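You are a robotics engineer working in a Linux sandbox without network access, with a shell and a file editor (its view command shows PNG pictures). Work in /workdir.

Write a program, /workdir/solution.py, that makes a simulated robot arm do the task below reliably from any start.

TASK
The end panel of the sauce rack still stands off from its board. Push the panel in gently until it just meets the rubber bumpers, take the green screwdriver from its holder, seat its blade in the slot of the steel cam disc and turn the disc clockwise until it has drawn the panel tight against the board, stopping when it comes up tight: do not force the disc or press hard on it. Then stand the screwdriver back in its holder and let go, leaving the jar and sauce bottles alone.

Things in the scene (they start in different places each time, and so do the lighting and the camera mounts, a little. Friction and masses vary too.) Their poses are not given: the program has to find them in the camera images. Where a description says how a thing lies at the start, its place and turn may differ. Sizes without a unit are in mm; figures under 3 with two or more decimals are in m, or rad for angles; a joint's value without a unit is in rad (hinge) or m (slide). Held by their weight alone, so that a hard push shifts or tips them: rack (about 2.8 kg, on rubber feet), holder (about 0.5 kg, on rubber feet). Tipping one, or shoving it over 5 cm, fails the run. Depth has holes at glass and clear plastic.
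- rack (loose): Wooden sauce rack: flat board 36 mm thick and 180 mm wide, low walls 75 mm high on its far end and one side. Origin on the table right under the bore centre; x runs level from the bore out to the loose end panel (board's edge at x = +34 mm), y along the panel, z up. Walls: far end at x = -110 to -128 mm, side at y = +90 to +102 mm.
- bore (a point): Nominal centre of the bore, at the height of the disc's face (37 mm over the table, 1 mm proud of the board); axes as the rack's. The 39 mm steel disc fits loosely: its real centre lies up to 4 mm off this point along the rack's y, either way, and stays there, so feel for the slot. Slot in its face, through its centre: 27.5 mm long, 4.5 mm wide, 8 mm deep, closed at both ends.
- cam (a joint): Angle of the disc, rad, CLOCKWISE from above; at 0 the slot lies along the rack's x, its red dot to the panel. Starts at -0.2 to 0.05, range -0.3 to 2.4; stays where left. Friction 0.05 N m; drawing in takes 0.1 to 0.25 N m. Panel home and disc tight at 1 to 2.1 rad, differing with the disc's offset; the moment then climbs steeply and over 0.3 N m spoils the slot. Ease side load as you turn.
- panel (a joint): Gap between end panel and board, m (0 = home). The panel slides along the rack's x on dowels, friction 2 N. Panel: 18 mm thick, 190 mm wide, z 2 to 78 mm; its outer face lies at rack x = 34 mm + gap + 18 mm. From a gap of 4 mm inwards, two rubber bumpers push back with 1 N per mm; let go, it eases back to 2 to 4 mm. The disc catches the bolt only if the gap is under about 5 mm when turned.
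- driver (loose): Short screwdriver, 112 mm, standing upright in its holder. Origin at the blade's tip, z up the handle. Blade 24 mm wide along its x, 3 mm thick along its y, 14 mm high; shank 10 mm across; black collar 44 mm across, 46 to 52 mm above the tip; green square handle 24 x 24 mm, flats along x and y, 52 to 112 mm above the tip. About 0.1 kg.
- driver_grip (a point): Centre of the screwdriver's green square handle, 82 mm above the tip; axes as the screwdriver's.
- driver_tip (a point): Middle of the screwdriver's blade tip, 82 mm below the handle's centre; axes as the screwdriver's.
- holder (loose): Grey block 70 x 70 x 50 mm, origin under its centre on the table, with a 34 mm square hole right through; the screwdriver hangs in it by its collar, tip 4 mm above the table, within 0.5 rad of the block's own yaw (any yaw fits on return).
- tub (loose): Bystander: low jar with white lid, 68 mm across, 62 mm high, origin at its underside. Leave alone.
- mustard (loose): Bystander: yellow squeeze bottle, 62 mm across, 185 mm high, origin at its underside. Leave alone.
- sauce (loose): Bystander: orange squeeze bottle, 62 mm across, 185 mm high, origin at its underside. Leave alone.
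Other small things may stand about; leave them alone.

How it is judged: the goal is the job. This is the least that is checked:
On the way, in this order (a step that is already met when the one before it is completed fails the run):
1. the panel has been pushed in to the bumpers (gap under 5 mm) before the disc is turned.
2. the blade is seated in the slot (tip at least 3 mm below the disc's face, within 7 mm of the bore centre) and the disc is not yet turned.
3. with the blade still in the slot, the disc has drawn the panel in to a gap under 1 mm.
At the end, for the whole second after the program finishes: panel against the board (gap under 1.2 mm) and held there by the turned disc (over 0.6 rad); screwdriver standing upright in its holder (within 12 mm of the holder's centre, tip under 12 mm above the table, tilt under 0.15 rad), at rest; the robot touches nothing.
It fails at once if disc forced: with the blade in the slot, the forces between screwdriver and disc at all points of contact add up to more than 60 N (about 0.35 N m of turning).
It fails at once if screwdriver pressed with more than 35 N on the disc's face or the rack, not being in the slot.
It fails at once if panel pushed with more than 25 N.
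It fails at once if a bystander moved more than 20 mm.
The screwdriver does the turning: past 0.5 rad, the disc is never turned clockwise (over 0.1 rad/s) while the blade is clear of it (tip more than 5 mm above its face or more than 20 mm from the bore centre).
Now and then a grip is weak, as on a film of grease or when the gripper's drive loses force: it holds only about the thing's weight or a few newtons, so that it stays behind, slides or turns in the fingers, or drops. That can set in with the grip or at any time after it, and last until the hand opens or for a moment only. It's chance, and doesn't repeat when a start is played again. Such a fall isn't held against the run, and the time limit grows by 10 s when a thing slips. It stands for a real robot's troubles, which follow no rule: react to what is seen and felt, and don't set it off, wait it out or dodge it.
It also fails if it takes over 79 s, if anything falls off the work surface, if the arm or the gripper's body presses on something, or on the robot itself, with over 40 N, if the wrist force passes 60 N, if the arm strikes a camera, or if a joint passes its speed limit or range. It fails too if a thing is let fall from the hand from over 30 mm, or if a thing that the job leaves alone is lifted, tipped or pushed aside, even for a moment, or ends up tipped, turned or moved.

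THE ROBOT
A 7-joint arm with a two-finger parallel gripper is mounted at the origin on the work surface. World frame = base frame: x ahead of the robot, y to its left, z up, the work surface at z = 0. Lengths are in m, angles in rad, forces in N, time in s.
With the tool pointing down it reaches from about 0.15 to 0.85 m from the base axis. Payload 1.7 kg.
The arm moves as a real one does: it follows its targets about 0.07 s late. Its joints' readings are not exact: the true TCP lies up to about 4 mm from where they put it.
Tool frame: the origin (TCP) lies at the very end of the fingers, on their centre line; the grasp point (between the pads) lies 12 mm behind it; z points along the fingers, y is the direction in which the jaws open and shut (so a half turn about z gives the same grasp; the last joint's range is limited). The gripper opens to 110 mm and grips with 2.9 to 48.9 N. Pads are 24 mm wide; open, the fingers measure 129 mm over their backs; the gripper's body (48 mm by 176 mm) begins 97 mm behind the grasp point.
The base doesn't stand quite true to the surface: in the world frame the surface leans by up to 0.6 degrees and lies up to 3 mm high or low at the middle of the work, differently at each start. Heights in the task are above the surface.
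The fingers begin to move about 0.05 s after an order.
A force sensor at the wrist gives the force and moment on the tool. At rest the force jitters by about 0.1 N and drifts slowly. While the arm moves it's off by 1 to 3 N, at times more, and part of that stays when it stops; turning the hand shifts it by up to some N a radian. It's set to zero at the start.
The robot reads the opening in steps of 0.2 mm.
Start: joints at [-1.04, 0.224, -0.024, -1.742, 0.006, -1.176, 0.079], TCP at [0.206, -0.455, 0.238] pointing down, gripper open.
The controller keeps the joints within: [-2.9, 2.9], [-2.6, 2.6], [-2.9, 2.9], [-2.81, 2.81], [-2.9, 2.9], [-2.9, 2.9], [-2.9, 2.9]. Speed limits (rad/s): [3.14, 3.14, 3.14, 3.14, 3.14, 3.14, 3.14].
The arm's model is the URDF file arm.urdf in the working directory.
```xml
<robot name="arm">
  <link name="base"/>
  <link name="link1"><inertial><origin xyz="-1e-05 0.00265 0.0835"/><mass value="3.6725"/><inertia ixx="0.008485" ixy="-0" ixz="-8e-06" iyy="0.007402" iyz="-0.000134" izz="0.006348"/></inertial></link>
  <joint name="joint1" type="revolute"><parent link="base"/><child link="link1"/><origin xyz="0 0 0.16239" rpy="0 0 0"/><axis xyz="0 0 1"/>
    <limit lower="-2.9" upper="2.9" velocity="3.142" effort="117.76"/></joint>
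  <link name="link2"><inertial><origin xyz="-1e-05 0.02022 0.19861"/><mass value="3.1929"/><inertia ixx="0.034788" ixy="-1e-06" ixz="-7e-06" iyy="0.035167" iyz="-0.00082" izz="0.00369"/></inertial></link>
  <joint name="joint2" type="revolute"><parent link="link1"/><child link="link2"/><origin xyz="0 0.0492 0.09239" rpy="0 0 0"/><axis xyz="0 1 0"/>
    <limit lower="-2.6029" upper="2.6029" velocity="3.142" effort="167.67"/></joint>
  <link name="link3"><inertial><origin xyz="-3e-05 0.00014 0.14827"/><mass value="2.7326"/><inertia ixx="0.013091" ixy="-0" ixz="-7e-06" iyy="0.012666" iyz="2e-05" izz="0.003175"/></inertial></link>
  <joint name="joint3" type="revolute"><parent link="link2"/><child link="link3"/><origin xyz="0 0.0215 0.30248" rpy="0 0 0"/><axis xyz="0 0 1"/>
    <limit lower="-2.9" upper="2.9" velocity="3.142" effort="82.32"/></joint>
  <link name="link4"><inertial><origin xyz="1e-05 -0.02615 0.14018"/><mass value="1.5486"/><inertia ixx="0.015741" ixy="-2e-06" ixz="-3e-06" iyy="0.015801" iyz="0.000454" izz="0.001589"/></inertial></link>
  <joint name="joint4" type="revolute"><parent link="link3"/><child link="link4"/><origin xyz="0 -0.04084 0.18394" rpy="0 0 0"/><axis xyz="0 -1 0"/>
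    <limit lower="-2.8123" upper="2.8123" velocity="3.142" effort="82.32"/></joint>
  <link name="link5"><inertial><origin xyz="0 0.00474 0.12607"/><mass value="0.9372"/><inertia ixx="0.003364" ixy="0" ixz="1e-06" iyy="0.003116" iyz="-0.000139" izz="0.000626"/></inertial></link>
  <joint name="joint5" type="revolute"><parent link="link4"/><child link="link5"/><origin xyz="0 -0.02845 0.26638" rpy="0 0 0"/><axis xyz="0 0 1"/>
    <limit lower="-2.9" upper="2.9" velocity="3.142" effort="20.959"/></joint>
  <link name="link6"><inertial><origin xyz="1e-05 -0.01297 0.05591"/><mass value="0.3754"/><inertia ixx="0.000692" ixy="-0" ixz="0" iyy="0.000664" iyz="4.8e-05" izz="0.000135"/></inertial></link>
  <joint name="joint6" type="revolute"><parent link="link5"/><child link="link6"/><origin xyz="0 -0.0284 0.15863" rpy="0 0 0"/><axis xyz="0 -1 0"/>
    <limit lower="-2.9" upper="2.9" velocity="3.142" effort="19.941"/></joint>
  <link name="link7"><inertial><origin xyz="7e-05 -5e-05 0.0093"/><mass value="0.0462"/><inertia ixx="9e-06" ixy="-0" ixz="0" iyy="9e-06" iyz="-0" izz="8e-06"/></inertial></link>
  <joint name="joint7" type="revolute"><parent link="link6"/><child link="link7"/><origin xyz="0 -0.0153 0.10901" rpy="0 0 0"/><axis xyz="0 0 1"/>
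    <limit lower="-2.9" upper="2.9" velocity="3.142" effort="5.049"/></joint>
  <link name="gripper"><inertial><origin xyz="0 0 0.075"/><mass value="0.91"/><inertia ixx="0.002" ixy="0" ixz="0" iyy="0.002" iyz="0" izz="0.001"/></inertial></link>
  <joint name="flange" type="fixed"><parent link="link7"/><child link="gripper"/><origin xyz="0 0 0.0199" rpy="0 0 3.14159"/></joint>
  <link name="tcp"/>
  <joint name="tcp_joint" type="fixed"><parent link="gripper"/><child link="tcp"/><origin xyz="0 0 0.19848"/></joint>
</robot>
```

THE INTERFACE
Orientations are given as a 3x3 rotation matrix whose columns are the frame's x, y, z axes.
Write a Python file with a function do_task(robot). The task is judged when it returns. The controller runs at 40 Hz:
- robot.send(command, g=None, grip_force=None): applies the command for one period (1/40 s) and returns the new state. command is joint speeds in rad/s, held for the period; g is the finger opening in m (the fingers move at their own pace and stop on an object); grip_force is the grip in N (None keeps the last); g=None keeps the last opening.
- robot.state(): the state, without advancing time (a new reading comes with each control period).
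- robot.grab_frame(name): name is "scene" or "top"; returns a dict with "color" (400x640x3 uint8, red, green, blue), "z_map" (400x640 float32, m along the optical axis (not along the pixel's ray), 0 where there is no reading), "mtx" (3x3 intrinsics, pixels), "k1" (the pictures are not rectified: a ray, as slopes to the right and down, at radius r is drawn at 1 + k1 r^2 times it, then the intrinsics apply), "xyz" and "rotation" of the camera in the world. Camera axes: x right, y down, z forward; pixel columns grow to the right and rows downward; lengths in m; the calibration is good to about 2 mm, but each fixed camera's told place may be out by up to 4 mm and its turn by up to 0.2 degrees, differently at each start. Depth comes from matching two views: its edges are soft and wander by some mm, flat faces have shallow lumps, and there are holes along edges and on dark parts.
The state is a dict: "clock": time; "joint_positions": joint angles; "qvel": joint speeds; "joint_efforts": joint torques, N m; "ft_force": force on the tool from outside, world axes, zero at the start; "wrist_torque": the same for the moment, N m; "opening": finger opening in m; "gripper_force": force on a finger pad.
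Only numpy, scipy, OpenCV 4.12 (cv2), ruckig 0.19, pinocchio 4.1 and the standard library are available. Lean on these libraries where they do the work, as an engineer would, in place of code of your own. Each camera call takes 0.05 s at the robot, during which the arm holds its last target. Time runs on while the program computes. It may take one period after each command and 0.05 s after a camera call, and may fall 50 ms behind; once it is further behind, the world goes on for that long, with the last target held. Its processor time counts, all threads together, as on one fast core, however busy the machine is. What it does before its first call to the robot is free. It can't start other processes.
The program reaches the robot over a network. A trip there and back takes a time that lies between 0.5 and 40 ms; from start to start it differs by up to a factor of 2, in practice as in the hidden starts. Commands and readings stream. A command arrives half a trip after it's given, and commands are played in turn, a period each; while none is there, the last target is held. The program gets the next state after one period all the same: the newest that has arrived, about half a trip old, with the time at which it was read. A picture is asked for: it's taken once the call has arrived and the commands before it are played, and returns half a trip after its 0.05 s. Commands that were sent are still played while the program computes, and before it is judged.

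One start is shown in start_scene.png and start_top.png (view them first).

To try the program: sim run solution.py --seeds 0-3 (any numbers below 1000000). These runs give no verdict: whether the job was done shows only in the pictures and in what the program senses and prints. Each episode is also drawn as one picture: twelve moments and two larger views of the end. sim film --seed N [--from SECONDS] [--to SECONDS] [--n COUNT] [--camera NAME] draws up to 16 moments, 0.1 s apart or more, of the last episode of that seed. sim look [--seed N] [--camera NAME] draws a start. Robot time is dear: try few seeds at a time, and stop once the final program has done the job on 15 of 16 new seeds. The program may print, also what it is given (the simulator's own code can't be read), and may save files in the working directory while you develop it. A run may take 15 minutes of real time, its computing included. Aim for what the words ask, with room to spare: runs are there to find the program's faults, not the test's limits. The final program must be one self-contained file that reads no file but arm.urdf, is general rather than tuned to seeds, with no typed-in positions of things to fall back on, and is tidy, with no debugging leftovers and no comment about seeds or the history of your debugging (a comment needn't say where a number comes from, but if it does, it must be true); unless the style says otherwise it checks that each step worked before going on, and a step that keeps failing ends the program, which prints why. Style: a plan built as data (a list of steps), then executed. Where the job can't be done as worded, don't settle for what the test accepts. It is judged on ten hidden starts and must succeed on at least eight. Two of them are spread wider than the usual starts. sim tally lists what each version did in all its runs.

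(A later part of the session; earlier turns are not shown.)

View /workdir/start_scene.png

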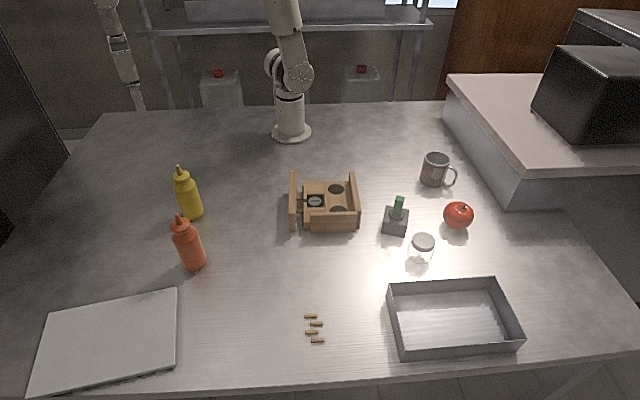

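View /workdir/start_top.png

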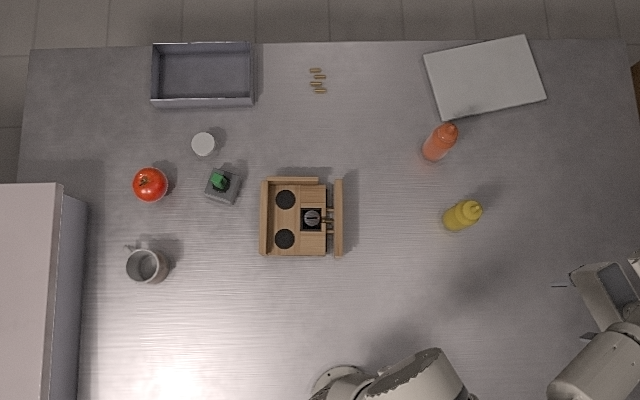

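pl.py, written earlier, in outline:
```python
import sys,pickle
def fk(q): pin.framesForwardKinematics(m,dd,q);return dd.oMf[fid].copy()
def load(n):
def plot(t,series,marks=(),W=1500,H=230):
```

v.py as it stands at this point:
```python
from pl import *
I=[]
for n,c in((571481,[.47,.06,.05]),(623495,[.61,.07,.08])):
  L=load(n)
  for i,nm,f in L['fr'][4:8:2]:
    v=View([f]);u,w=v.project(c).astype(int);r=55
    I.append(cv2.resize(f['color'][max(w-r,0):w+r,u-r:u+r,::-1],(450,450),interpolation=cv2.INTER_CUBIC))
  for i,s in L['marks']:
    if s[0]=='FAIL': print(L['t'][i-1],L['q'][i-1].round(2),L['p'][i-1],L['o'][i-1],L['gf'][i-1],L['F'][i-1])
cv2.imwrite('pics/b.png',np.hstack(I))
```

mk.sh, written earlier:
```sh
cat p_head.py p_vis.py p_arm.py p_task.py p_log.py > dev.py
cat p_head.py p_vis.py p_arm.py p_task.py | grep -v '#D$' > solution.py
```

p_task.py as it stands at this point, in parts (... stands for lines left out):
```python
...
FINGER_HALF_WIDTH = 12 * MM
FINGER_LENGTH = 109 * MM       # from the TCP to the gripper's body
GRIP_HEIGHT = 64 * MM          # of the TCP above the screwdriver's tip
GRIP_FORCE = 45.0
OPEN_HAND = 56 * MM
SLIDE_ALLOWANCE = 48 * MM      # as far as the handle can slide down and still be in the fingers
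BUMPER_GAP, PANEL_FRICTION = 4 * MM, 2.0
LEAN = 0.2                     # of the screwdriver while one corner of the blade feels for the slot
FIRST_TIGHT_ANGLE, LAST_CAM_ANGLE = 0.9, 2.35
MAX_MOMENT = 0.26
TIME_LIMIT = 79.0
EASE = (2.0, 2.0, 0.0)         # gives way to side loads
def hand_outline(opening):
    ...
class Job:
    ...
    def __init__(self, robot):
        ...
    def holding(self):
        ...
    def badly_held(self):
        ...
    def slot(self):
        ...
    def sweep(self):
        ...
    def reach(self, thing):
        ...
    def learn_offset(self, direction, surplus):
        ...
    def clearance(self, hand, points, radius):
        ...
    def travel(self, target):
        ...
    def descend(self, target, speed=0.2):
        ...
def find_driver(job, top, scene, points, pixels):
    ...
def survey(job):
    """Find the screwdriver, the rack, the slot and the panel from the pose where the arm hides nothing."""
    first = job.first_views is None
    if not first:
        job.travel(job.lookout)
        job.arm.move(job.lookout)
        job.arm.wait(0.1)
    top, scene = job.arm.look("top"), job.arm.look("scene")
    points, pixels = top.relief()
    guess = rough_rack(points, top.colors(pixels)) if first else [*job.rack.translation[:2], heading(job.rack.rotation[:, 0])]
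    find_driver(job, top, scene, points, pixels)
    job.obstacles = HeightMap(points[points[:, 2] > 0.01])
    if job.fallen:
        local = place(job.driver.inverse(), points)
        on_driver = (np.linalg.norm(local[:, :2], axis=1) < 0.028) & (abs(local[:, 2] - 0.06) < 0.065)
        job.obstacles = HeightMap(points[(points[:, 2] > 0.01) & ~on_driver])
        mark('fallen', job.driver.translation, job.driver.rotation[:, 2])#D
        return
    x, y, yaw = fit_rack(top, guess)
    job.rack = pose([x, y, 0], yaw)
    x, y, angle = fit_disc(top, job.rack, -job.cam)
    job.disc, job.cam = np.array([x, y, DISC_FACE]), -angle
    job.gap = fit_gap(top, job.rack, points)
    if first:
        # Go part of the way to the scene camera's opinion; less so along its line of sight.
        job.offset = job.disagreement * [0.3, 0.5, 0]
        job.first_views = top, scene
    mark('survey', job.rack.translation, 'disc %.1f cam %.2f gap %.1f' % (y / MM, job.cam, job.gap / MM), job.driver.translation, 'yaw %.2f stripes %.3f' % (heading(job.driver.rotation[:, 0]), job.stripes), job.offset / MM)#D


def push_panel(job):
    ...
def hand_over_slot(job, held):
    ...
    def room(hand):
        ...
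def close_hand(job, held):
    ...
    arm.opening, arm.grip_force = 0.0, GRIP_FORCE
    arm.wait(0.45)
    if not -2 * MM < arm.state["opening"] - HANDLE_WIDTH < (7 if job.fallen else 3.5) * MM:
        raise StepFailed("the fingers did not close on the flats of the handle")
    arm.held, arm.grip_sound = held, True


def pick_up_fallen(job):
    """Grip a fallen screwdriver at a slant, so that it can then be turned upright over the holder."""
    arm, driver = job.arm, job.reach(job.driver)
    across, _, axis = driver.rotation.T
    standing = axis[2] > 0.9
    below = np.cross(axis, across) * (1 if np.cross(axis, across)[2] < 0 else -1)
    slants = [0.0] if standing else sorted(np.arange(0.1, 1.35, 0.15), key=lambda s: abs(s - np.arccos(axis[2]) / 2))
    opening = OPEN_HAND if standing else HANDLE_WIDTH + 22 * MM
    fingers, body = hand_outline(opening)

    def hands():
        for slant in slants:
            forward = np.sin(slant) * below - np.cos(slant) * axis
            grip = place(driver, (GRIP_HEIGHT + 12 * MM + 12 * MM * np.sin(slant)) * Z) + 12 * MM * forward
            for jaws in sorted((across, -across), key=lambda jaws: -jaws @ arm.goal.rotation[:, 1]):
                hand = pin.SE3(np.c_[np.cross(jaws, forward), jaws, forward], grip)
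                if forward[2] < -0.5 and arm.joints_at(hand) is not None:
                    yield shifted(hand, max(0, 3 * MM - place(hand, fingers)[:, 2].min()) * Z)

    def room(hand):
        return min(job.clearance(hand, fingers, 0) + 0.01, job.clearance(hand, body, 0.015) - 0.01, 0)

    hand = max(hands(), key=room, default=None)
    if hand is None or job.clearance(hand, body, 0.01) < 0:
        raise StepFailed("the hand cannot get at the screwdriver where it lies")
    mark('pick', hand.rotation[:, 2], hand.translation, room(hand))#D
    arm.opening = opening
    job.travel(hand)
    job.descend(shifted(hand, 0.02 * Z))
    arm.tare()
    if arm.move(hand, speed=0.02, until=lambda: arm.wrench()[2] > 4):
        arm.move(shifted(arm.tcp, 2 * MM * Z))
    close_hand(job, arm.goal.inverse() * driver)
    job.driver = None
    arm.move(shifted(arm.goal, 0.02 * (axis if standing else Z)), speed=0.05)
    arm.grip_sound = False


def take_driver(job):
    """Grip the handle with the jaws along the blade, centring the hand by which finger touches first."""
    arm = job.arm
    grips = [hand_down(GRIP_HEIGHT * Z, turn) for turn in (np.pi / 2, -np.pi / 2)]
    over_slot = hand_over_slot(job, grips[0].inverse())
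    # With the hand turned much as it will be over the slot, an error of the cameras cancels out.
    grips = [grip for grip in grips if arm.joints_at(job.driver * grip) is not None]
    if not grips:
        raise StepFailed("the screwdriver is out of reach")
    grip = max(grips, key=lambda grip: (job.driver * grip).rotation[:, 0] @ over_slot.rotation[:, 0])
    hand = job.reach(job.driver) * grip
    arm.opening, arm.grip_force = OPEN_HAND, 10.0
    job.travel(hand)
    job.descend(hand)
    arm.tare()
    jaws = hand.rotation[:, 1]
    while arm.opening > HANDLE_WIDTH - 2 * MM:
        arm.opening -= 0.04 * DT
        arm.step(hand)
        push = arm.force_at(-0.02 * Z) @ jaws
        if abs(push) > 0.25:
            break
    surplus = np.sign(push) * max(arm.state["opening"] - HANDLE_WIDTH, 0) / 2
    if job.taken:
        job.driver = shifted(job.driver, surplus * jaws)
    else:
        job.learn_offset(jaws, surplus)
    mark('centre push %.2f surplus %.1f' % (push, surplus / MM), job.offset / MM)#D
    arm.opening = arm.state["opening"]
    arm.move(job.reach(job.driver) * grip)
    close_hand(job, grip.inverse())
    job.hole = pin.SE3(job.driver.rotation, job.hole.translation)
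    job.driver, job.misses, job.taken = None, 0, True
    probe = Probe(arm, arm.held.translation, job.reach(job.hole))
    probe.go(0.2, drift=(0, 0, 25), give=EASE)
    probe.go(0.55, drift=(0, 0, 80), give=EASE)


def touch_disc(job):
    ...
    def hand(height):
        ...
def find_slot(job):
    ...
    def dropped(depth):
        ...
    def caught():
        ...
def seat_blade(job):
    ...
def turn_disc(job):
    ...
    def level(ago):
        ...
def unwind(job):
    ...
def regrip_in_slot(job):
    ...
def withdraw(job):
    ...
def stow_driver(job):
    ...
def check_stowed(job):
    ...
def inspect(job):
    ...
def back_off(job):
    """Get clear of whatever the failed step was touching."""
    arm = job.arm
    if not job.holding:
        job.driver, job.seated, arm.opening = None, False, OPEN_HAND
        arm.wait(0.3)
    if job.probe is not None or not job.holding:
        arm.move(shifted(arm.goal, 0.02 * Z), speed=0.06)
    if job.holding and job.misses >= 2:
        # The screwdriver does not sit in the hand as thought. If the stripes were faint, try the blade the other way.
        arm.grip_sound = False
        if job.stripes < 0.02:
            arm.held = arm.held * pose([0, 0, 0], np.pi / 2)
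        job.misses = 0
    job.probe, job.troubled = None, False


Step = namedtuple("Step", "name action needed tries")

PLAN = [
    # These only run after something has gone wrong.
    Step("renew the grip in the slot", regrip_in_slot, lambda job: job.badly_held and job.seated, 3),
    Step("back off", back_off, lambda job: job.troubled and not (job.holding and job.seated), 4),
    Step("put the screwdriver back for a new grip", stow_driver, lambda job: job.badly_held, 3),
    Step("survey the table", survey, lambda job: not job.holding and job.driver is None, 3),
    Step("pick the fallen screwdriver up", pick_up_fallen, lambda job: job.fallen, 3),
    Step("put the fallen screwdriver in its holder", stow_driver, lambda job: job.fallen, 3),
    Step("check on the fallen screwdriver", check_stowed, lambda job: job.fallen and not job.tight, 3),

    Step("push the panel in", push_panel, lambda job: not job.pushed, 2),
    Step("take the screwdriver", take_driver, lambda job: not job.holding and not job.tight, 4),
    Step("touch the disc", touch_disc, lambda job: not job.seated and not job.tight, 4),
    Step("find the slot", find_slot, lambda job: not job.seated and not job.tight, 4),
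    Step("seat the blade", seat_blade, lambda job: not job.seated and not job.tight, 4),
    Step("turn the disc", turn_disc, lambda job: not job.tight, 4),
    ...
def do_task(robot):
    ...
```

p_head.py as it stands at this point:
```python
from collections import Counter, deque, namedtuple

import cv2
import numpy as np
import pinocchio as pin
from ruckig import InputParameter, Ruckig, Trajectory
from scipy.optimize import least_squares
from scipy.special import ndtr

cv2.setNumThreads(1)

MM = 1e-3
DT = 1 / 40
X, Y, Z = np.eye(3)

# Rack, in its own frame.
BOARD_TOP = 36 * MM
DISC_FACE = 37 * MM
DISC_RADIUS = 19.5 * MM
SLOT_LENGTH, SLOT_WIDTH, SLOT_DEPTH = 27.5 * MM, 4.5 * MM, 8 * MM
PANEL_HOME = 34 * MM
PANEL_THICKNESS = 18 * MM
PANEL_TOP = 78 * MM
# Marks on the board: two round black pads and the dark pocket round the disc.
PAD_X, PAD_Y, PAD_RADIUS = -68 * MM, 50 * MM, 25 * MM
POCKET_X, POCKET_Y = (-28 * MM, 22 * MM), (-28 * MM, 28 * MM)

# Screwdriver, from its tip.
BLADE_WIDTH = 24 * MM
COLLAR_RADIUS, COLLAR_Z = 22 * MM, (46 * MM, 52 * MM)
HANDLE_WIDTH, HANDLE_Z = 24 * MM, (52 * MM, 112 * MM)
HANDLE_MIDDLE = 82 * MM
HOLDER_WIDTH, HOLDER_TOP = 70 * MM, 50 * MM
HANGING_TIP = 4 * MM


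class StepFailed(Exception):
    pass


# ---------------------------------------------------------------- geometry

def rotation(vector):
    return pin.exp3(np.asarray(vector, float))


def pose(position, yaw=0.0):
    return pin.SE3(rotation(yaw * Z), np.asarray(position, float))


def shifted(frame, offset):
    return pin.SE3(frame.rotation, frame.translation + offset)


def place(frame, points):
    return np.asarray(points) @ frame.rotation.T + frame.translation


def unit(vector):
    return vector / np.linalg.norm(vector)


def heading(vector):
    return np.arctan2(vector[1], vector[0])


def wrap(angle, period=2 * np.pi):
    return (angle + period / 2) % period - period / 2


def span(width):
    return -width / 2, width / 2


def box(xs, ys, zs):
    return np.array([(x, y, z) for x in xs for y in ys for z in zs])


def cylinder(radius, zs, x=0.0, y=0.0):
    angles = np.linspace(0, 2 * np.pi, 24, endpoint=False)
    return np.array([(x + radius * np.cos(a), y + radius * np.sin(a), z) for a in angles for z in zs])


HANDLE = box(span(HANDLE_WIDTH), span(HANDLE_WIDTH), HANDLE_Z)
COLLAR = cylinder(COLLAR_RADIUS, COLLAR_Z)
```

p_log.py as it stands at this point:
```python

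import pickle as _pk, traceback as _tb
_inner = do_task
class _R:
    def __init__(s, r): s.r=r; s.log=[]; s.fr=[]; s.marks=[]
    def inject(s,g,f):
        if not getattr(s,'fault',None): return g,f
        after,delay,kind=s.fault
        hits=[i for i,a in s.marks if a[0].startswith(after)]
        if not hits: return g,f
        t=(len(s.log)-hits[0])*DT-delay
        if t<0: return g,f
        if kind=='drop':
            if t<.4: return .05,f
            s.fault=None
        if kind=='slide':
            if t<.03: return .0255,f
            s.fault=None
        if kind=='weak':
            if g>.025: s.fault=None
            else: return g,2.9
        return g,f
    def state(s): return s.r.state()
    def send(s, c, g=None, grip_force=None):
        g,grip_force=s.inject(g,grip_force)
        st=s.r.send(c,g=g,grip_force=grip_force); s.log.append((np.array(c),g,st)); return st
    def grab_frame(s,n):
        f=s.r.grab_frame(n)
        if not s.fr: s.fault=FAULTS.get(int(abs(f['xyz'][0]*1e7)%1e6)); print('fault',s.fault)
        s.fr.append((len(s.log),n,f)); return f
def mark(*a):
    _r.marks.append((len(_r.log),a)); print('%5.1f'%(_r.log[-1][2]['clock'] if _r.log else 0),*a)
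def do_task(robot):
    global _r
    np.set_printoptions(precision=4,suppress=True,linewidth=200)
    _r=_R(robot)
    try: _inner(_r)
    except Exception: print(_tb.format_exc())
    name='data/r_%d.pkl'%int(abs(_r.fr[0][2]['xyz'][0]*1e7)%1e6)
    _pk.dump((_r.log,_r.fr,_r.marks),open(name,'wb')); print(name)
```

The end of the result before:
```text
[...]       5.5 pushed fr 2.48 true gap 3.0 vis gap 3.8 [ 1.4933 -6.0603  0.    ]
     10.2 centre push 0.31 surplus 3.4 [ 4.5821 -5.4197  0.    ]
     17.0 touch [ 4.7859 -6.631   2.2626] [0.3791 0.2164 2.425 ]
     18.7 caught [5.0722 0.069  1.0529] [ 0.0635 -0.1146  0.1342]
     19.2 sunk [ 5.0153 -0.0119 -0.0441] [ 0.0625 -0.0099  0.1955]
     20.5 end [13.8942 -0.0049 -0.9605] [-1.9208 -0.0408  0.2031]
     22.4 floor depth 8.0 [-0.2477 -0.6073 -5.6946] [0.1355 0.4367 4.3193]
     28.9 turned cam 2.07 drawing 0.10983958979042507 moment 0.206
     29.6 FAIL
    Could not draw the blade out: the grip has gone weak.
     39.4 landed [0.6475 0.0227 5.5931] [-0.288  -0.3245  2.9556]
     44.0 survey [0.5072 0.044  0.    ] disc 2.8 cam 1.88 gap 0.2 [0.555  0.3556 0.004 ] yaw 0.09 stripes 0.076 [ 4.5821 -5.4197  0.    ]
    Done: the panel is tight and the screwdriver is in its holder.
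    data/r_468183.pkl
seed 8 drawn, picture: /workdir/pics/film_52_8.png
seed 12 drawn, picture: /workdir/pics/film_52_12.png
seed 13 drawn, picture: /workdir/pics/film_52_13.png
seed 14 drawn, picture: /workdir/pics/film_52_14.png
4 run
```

```bash
cd /workdir; python3 pl.py 571481 20 27; cat > v.py <<'E'
from pl import *
I=[]
for n,c in((571481,[.47,.04,.05]),(336672,[.55,.03,.05])):
  L=load(n)
  for i,nm,f in L['fr'][4:8:2]:
    v=View([f]);u,w=v.project(c).astype(int);r=55
    I.append(cv2.resize(f['color'][max(w-r,0):w+r,u-r:u+r,::-1],(450,450),interpolation=cv2.INTER_CUBIC))
  for i,s in L['marks']:
    if s[0]=='FAIL': print(L['t'][i-1],L['q'][i-1].round(2),L['p'][i-1],L['o'][i-1],L['gf'][i-1],L['F'][i-1])
cv2.imwrite('pics/b.png',np.hstack(I))
E
python3 v.py
```

View /workdir/pics/a.png

View /workdir/pics/b.png

```text
14.15 [ 0.3   0.17 -0.02 -1.87 -0.21 -1.11  0.06] [0.47565552 0.02840587 0.2283871 ] 0.026491999999999998 0.0 [ 0.75201798 -1.01905949 -0.64903517]
14.9 [ 0.6   0.11 -0.02 -1.91 -0.04 -1.13 -0.36] [0.39111119 0.1926714  0.2300715 ] 0.001253 0.0 [-0.83241917  2.44641394 -1.23726744]
14.725 [ 0.32  0.34 -0.02 -1.62 -0.11 -1.24 -0.01] [0.53924819 0.08518786 0.23183357] 0.047792999999999995 0.0 [ 0.45317072  0.42393852 -0.18046909]
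15.4 [ 0.43  0.38 -0.02 -1.55 -0.02 -1.23 -0.52] [0.54341407 0.18235159 0.23266179] 0.0005369999999999999 0.0 [ 0.52667711  1.56140931 -0.55607938]
22.7 [-0.17  0.82 -0.02 -1.29  0.44 -1.5   0.7 ] [ 0.58441103 -0.01174469  0.08361523] 0.046002999999999995 28.535949984798208 [ 1.64342804 -9.53761856 51.1397198 ]
30.275 [-0.27  1.06 -0.02 -1.08  0.67 -1.85  0.65] [ 0.58127844 -0.00586349  0.0830034 ] 0.046002999999999995 10.792532851919532 [-1.34733688 -5.39956524 24.06932559]
37.8167 [-0.25  0.99 -0.02 -1.13  0.61 -1.76  0.65] [ 0.58463631 -0.00692165  0.08280241] 0.046002999999999995 9.00193611625582 [-3.47054383 -2.60566425 20.58568387]
```

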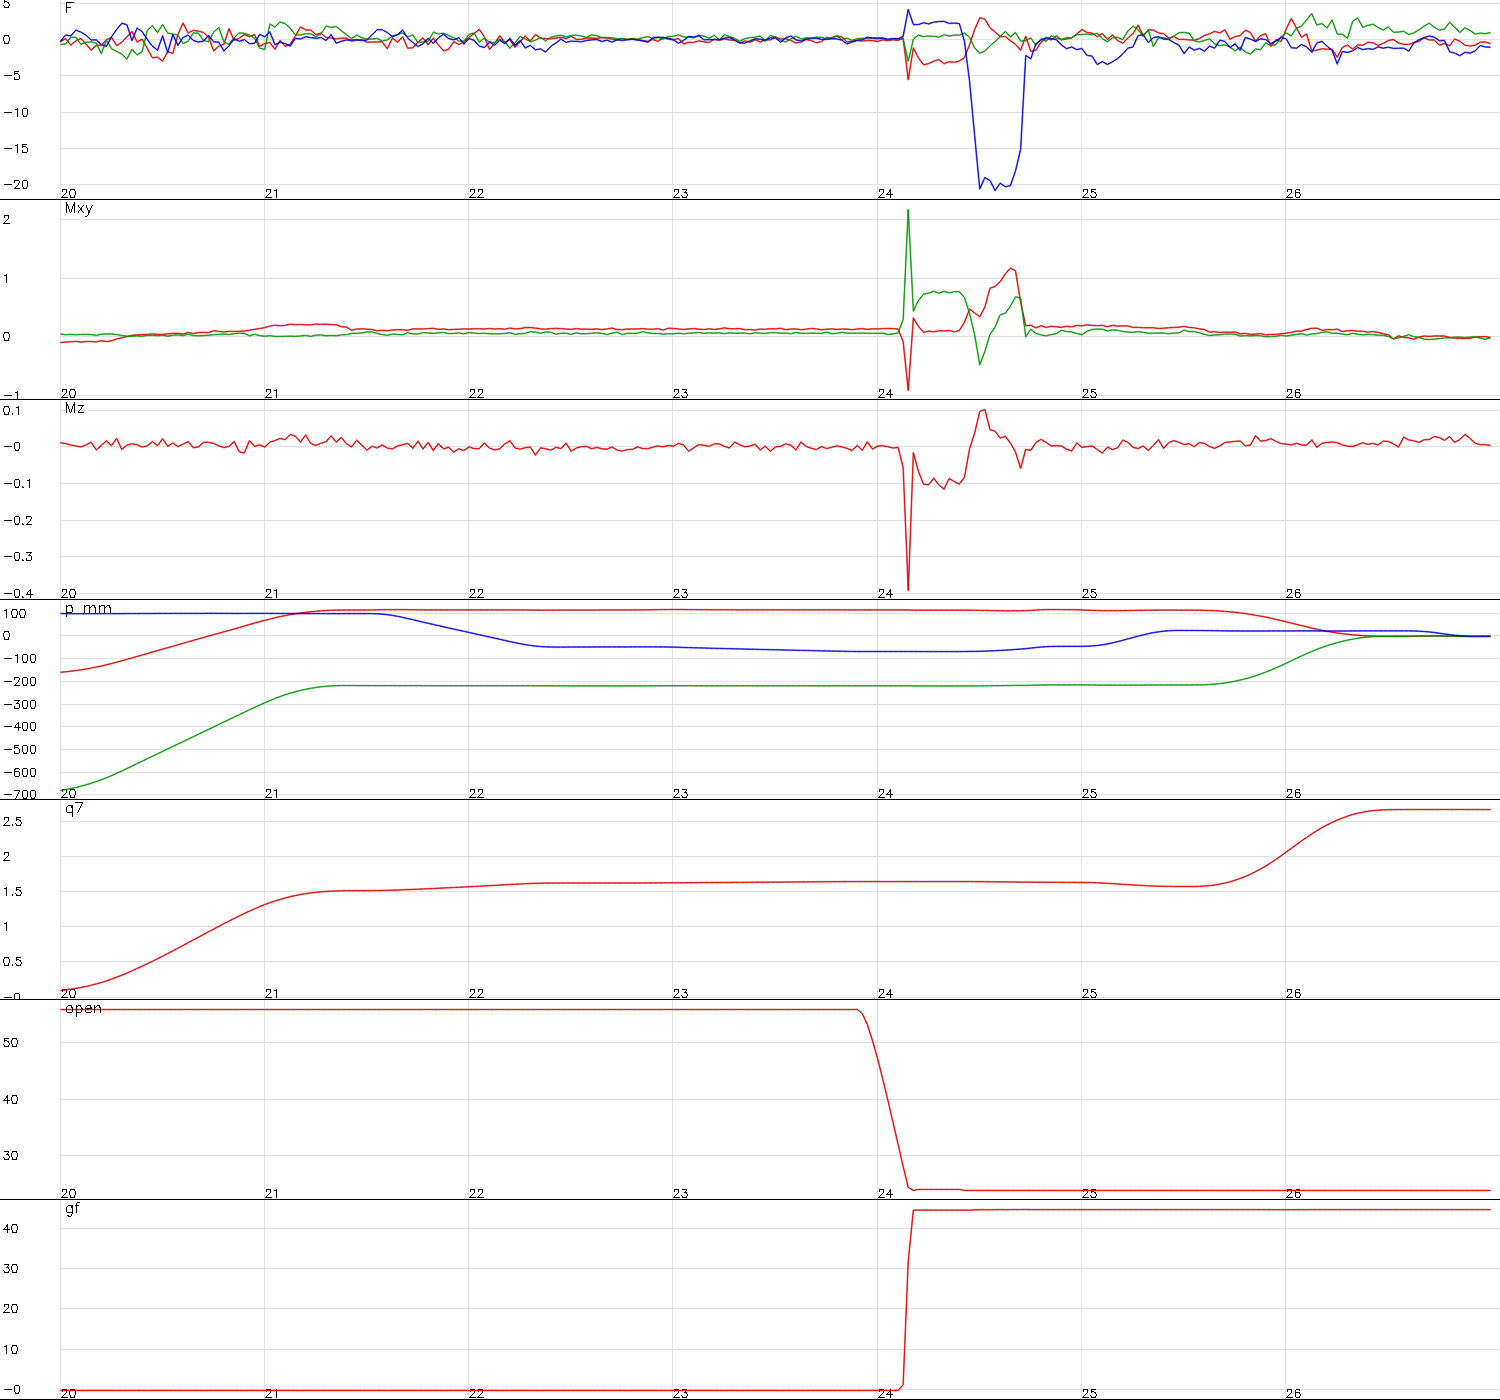

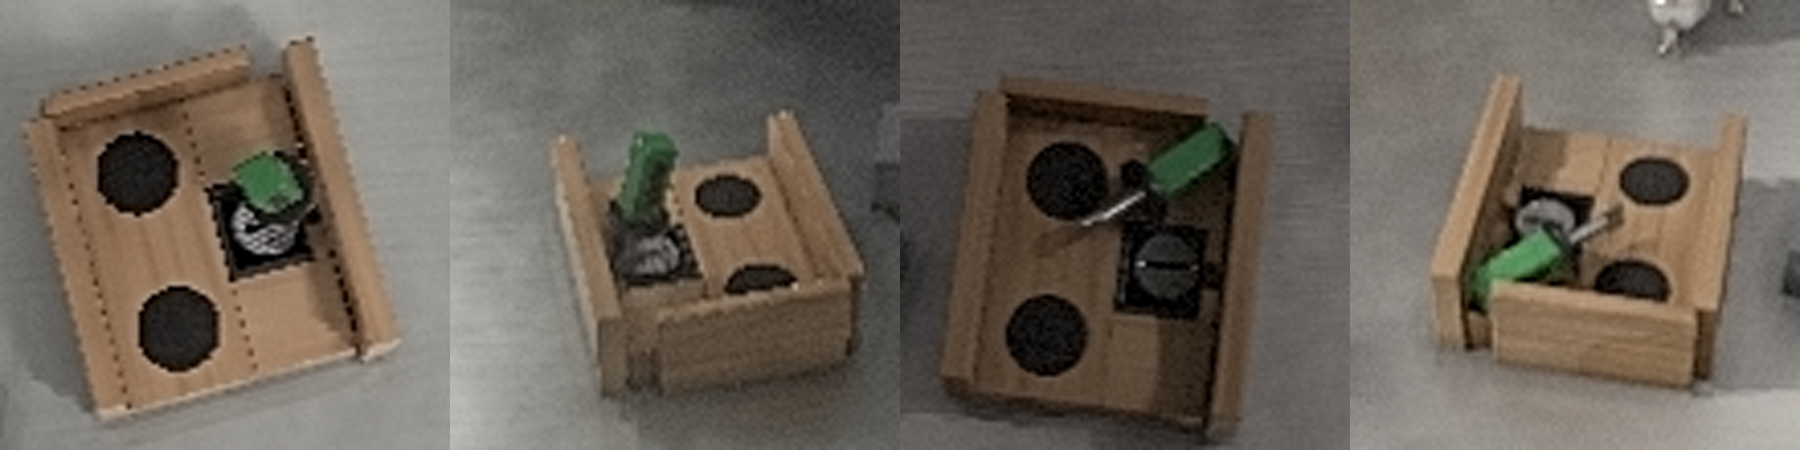

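```bash
cd /workdir; python3 - <<'E'
def rep(a,b):
    global s
    assert a in s,a
    s=s.replace(a,b)
def sub(a,b,new):
    global s
    i=s.index(a);j=s.index(b,i);s=s[:i]+new+s[j:]
s=open('p_task.py').read()
sub("def pick_up_fallen","def take_driver",'''def grips_on_fallen(driver):
    """Hand poses on the handle with their openings, best first. A hand slanted half way between
    the screwdriver and the vertical need be no more slanted over the holder than it is here."""
    across, _, axis = driver.rotation.T
    below = np.cross(axis, across) * (1 if np.cross(axis, across)[2] < 0 else -1)
    slants = sorted(np.arange(0.15, 1.4, 0.15), key=lambda slant: abs(slant - np.arccos(axis[2]) / 2))
    for spare, slant, height, jaws in product((22 * MM, 14 * MM), [0.0] if axis[2] > 0.9 else slants,
                                              (84 * MM, 74 * MM, 98 * MM), (across, -across)):
        forward = np.sin(slant) * below - np.cos(slant) * axis
        if forward[2] < -0.5:
            tcp = place(driver, height * Z) + (12 - 4 * np.sin(slant)) * MM * forward
            yield pin.SE3(np.c_[np.cross(jaws, forward), jaws, forward], tcp), HANDLE_WIDTH + spare


def pick_up_fallen(job):
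    arm, driver = job.arm, job.reach(job.driver)
    for hand, opening in grips_on_fallen(driver):
        fingers, body = hand_outline(opening)
        hand = shifted(hand, max(0, 3 * MM - place(hand, fingers)[:, 2].min()) * Z)
        if (job.clearance(hand, fingers, 0) > -8 * MM and job.clearance(hand, body, 0.015) > 0.01
                and arm.joints_at(hand) is not None):
            break
    else:
        raise StepFailed("the hand cannot get at the screwdriver where it lies")
    mark('pick', hand.rotation[:, 2], hand.translation, opening, job.clearance(hand, fingers, 0))#D
    arm.opening = opening
    job.travel(hand)
    job.descend(shifted(hand, max(0.02, 0.015 - job.clearance(hand, fingers, 0.015)) * Z))
    arm.tare()
    if arm.move(hand, speed=0.025, until=lambda: arm.wrench()[2] > 4):
        arm.move(shifted(arm.tcp, 2 * MM * Z))
        if arm.goal.translation[2] > hand.translation[2] + 0.012:
            raise StepFailed("the fingers met something before they were round the handle")
    close_hand(job, arm.goal.inverse() * driver)
    job.driver, arm.grip_sound = None, False
    axis = driver.rotation[:, 2]
    Probe(arm, arm.held.translation, pose([0, 0, 0])).go(0.8, drift=25 * (axis if axis[2] > 0.9 else Z), give=EASE)


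''')
rep("    job.gap = fit_gap(top, job.rack, points)\n","    job.gap = fit_gap(top, job.rack, points)\n    job.pushed = job.pushed and job.gap < 6 * MM\n")
rep("Step(\"push the panel in\", push_panel, lambda job: not job.pushed, 2)","Step(\"push the panel in\", push_panel, lambda job: not job.pushed, 2)")
open('p_task.py','w').write(s)
s=open('p_head.py').read();rep("namedtuple\n","namedtuple\nfrom itertools import product\n");open('p_head.py','w').write(s)
s=open('p_log.py').read()
rep("    name='data","""    gf=np.array([l[2]['gripper_force'] for l in _r.log]);o=np.array([l[2]['opening'] for l in _r.log]);g=np.array([l[1] if l[1] is not None else 1 for l in _r.log])
    wk=(g==0)&(abs(o-.024)<.004)&(gf<30)&(gf>.5);ev=np.flatnonzero(wk[3:]&wk[2:-1]&wk[1:-2]&~wk[:-3])
    print('weak at',[(round(_r.log[i][2]['clock'],1),round(gf[i+4],1),int(wk[i+1:].argmin())) for i in ev])
    name='data""")
open('p_log.py','w').write(s)
E
echo 'FAULTS={}' > faults.py; sh mk.sh; cat > r.sh <<'E'
sim run dev.py --seeds $1 > last.txt; cat last.txt >> all.txt; grep -v -e 'drawn' -e ' caught' -e ' sunk' -e 'fault None' last.txt | sed 's/peaks.*limit)://'
E
sh r.sh 15-22
```

```text
seed 15: ran (58.13 s, 0.8 s of it while the program computed)
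   {'wrist_N': 8.97, 'joint_speed': 0.65}
  printed:
      0.0 survey [ 0.4768 -0.0537  0.    ] disc 0.8 cam -0.11 gap 21.0 [0.3804 0.2269 0.004 ] yaw -0.27 stripes 0.087 [ 0.8134 -1.0239  0.    ]
      6.7 pushed fr 2.21 true gap 3.0 vis gap 2.6 [-0.1174 -4.3537  0.    ]
     11.5 centre push 0.30 surplus 4.2 [ 3.5934 -5.3899  0.    ]
     14.3 FAIL
    Could not touch the disc: the grip has gone weak.
     20.2 landed [0.2536 0.4284 0.5235] [-0.2733 -0.051   2.247 ]
     23.7 centre push -0.02 surplus -0.7 [ 3.5934 -5.3899  0.    ]
     30.9 touch [ 5.052  -6.5167 -1.474 ] [0.1813 0.2216 2.0635]
     35.2 end [14.3606  3.0984 -4.532 ] [-1.8765 -0.1931 -0.2751]
     37.0 floor depth 8.0 [ 0.7069  2.6292 -9.4689] [0.0958 0.3133 3.6668]
     42.9 turned cam 1.93 drawing 0.08768946697305154 moment 0.180
     52.0 landed [0.3171 0.4969 0.5227] [-0.4226 -0.2516  3.807 ]
     56.3 survey [ 0.4768 -0.0537  0.    ] disc 0.6 cam 1.82 gap 0.1 [0.381  0.2269 0.004 ] yaw -0.27 stripes 0.085 [ 3.5934 -5.3899  0.    ]
    Done: the panel is tight and the screwdriver is in its holder.
    weak at [(14.1, np.float64(12.5), 245)]
    data/r_250961.pkl
seed 16: ran (71.23 s, 0.96 s of it while the program computed)
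   {'wrist_N': 6.51, 'joint_speed': 0.62}
  printed:
      0.0 survey [ 0.5536 -0.0501  0.    ] disc -1.1 cam -0.02 gap 15.3 [0.6538 0.2115 0.004 ] yaw 0.62 stripes 0.064 [0.6636 2.7657 0.    ]
      6.8 pushed fr 2.50 true gap 3.0 vis gap 2.0 [0.542  1.4577 0.    ]
     10.7 centre push -0.44 surplus -1.9 [2.5741 1.4132 0.    ]
     17.4 touch [ 5.0434 -6.6886  2.1339] [0.2552 0.2185 2.6538]
     20.1 FAIL
    Could not seat the blade: the blade's corner found no end to the slot.
     25.0 touch [5.1205 8.3404 0.7203] [0.1586 0.2623 2.116 ]
     28.5 FAIL
    Could not seat the blade: the blade's corner found no end to the slot.
     36.0 landed [ 0.2428 -0.2864 -0.0559] [-0.0209 -0.0199  0.091 ]
     39.5 centre push -0.09 surplus -0.9 [2.5741 1.4132 0.    ]
     46.1 touch [ 5.0226 -6.6996  2.6056] [0.2068 0.4144 2.1877]
     49.9 end [13.8119 -0.654  -0.1833] [-2.2301 -0.2303 -0.0244]
     51.8 floor depth 8.0 [-0.3002 -0.5721 -5.3444] [0.0004 0.372  4.6064]
     57.0 turned cam 1.78 drawing 0.11017267741268702 moment 0.192
     64.8 landed [ 0.6684 -0.0696  1.6656] [-0.3111  0.264   2.251 ]
     69.2 survey [ 0.5535 -0.0501  0.    ] disc -1.0 cam 1.66 gap -0.6 [0.6536 0.2126 0.004 ] yaw 0.79 stripes 0.069 [2.5741 1.4132 0.    ]
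    Done: the panel is tight and the screwdriver is in its holder.
    weak at [(11.2, np.float64(24.4), 994)]
    data/r_351861.pkl
seed 17: stopped at 79.00 s: out of time (79.0 s, 1.78 s of it while the program computed)
   {'wrist_N': 10.14, 'joint_speed': 0.62}
  printed:
      0.0 survey [ 0.5469 -0.0846  0.    ] disc -2.4 cam -0.11 gap 22.9 [0.362  0.3134 0.004 ] yaw 0.05 stripes 0.045 [ 1.1002 -1.6742  0.    ]
      6.7 pushed fr 2.18 true gap 3.1 vis gap 4.1 [ 0.6224 -7.6262  0.    ]
     10.6 centre push -0.47 surplus -8.4 [ 8.358  -8.1656  0.    ]
     11.3 FAIL
    Could not take the screwdriver: the fingers did not close on the flats of the handle.
     15.6 survey [ 0.5468 -0.0846  0.    ] disc -2.5 cam -0.09 gap 4.2 [0.3641 0.3133 0.004 ] yaw -0.03 stripes 0.063 [ 8.358  -8.1656  0.    ]
     20.9 centre push -0.56 surplus -4.8 [ 6.0382 -7.827   0.    ]
     21.6 FAIL
    Could not take the screwdriver: the fingers did not close on the flats of the handle.
     25.9 survey [ 0.5468 -0.0846  0.    ] disc -2.3 cam -0.10 gap 4.0 [0.3649 0.313  0.004 ] yaw -0.06 stripes 0.062 [ 6.0382 -7.827   0.    ]
     31.4 centre push -0.31 surplus -2.9 [ 5.1128 -7.648   0.    ]
     32.0 FAIL
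    Could not take the screwdriver: the fingers did not close on the flats of the handle.
     36.3 survey [ 0.5468 -0.0846  0.    ] disc -2.4 cam -0.11 gap 4.1 [0.3642 0.3135 0.004 ] yaw -0.03 stripes 0.062 [ 5.1128 -7.648   0.    ]
     41.8 centre push 0.40 surplus 3.4 [ 5.9427 -7.7421  0.    ]
     49.2 touch [ 4.7663 -6.3057 -1.8675] [0.2512 0.2714 2.2751]
     52.2 end [ 5.1549  2.8154 -4.4062] [-1.8882  0.4319  3.4286]
     53.3 floor depth 0.8 [-6.3917  3.8592 -2.6222] [0.7927 0.6787 8.3845]
     53.5 FAIL
    Could not seat the blade: the blade is not seated in the slot.
     58.9 touch [ 4.8223  8.7126 -1.915 ] [0.3468 0.4117 2.6522]
     62.5 end [12.4185  3.9529 -4.1209] [-1.9072  0.0653 -0.5068]
     63.6 floor depth 0.5 [-0.0064  4.3776 -2.3716] [0.5815 1.0608 4.8265]
     63.8 FAIL
    Could not seat the blade: the blade is not seated in the slot.
     71.6 landed [0.1636 0.25   0.8069] [-0.404  -0.2221  2.9195]
     75.0 centre push -0.48 surplus -1.9 [ 5.9427 -7.7421  0.    ]
seed 18: ran (44.16 s, 0.92 s of it while the program computed)
   {'wrist_N': 6.61, 'joint_speed': 0.71}
  printed:
      0.0 survey [0.543  0.0932 0.    ] disc -0.1 cam -0.11 gap 14.0 [0.4351 0.3753 0.004 ] yaw 0.48 stripes 0.046 [0.9101 0.4848 0.    ]
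      6.5 pushed fr 2.27 true gap 3.1 vis gap 3.7 [-0.0552 -3.2898  0.    ]
     11.9 centre push 0.30 surplus 1.3 [ 1.3864 -3.5467  0.    ]
     18.7 touch [ 5.1872 -6.6477  1.7045] [0.2233 0.4444 2.9137]
     22.2 end [12.3762  0.426  -1.6106] [-2.0137 -0.3077  0.0335]
     24.0 floor depth 8.0 [-1.6798 -0.0154 -6.309 ] [-0.2221  0.3768  3.2274]
     29.7 turned cam 1.90 drawing 0.11581070007907256 moment 0.206
     37.5 landed [0.6278 0.2761 1.4284] [-0.3212  0.0267  2.6305]
     42.2 survey [0.543  0.0932 0.    ] disc -0.6 cam 1.78 gap 0.8 [0.4355 0.3748 0.004 ] yaw 0.50 stripes 0.046 [ 1.3864 -3.5467  0.    ]
    Done: the panel is tight and the screwdriver is in its holder.
    weak at []
    data/r_309253.pkl
seed 19: ran (43.25 s, 0.86 s of it while the program computed)
   {'wrist_N': 7.17, 'joint_speed': 0.72}
  printed:
      0.0 survey [ 0.4994 -0.0605  0.    ] disc 2.9 cam -0.07 gap 18.2 [0.5095 0.3024 0.004 ] yaw -0.09 stripes 0.047 [-2.0469 -0.4888  0.    ]
      6.4 pushed fr 2.22 true gap 3.0 vis gap 2.7 [-3.518  -6.0111  0.    ]
     10.3 centre push -0.45 surplus -3.8 [-0.066  -6.8787  0.    ]
     17.6 touch [ 5.1344 -6.6896 -0.5939] [0.2681 0.5862 2.7781]
     21.0 end [12.3345 -0.608  -3.6219] [-1.8269 -0.1894 -0.0931]
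     22.9 floor depth 8.0 [-1.2968 -0.8134 -8.5562] [-0.0615  0.2738  3.7397]
     29.0 turned cam 2.05 drawing 0.09036659556374912 moment 0.183
     36.9 landed [0.509  0.2595 1.4826] [-0.3625 -0.1082  2.7438]
     41.3 survey [ 0.4994 -0.0605  0.    ] disc 2.7 cam 1.94 gap 0.1 [0.5088 0.302  0.004 ] yaw -0.09 stripes 0.055 [-0.066  -6.8787  0.    ]
    Done: the panel is tight and the screwdriver is in its holder.
    weak at []
    data/r_466515.pkl
seed 20: ran (43.24 s, 0.78 s of it while the program computed)
   {'wrist_N': 5.92, 'joint_speed': 0.53}
  printed:
      0.0 survey [ 0.5694 -0.0938  0.    ] disc -2.2 cam -0.10 gap 21.0 [0.4641 0.2994 0.004 ] yaw 0.91 stripes 0.078 [ 0.4933 -0.1752  0.    ]
      7.0 pushed fr 2.60 true gap 3.1 vis gap 4.9 [0.4841 0.3755 0.    ]
     11.2 centre push -0.65 surplus -0.7 [1.3174 0.4757 0.    ]
     17.8 touch [ 4.8222 -6.7035  4.1596] [0.2833 0.2769 2.2952]
     22.0 end [13.5976  2.3591  0.8649] [-1.8166 -0.1311  0.1327]
     23.8 floor depth 7.9 [-0.3848  1.7986 -3.7865] [0.1227 0.5533 3.6183]
     28.9 turned cam 1.68 drawing 0.1188653678037947 moment 0.212
     36.9 landed [0.5544 0.0884 1.1827] [-0.5221  0.3279  3.5758]
     41.4 survey [ 0.5693 -0.0938  0.    ] disc -2.2 cam 1.55 gap 1.5 [0.4633 0.2986 0.004 ] yaw 0.90 stripes 0.077 [1.3174 0.4757 0.    ]
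    Done: the panel is tight and the screwdriver is in its holder.
    weak at []
    data/r_460423.pkl
seed 21: ran (43.88 s, 0.83 s of it while the program computed)
   {'wrist_N': 6.99, 'joint_speed': 0.63}
  printed:
      0.0 survey [0.4675 0.0373 0.    ] disc 1.6 cam -0.06 gap 18.2 [0.4613 0.2861 0.004 ] yaw 2.32 stripes 0.062 [-2.7495 -1.3228  0.    ]
      6.5 pushed fr 2.47 true gap 3.0 vis gap 3.7 [-3.8784 -5.7169  0.    ]
     11.1 centre push 0.52 surplus 1.9 [-2.0506 -6.29    0.    ]
     17.6 touch [ 5.2136 -6.6721  2.3016] [0.2063 0.4895 3.0858]
     21.2 end [13.189  -0.7773 -0.5922] [-2.1127 -0.2156  0.3305]
     23.1 floor depth 7.8 [-0.7936 -0.0805 -5.4804] [-0.3694  0.5455  4.7947]
     28.9 turned cam 1.96 drawing 0.08769009240003663 moment 0.186
     37.6 landed [ 0.0975 -0.2214  1.6067] [0.1675 0.2166 2.4129]
     42.0 survey [0.4674 0.0373 0.    ] disc 1.9 cam 1.81 gap 0.4 [0.4596 0.2858 0.004 ] yaw -0.61 stripes 0.074 [-2.0506 -6.29    0.    ]
    Done: the panel is tight and the screwdriver is in its holder.
    weak at []
    data/r_635549.pkl
seed 22: ran (43.99 s, 1.06 s of it while the program computed)
   {'wrist_N': 7.33, 'joint_speed': 0.68}
  printed:
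      0.0 survey [ 0.5628 -0.0549  0.    ] disc -0.3 cam 0.01 gap 17.1 [0.3436 0.3562 0.004 ] yaw 0.44 stripes 0.076 [-0.6935  2.2747  0.    ]
      6.8 pushed fr 2.57 true gap 3.0 vis gap 3.2 [-0.4033 -0.8478  0.    ]
     10.8 centre push -0.46 surplus -5.9 [ 5.1959 -0.1584  0.    ]
     18.1 touch [ 4.8777 -6.7162  1.2653] [0.2757 0.285  2.3307]
     21.7 end [13.5509  0.6339 -2.1662] [-2.2005 -0.1732 -0.2526]
     23.5 floor depth 7.9 [-0.5872  0.6592 -6.5925] [0.0254 0.8542 3.2831]
     29.3 turned cam 1.96 drawing 0.12110849323613013 moment 0.210
     37.4 landed [0.7377 0.4381 1.096 ] [-0.4015  0.0657  2.7634]
     42.0 survey [ 0.5628 -0.0549  0.    ] disc -0.2 cam 1.76 gap 0.2 [0.3442 0.3561 0.004 ] yaw 0.55 stripes 0.071 [ 5.1959 -0.1584  0.    ]
    Done: the panel is tight and the screwdriver is in its holder.
    weak at []
    data/r_316069.pkl
8 run
```

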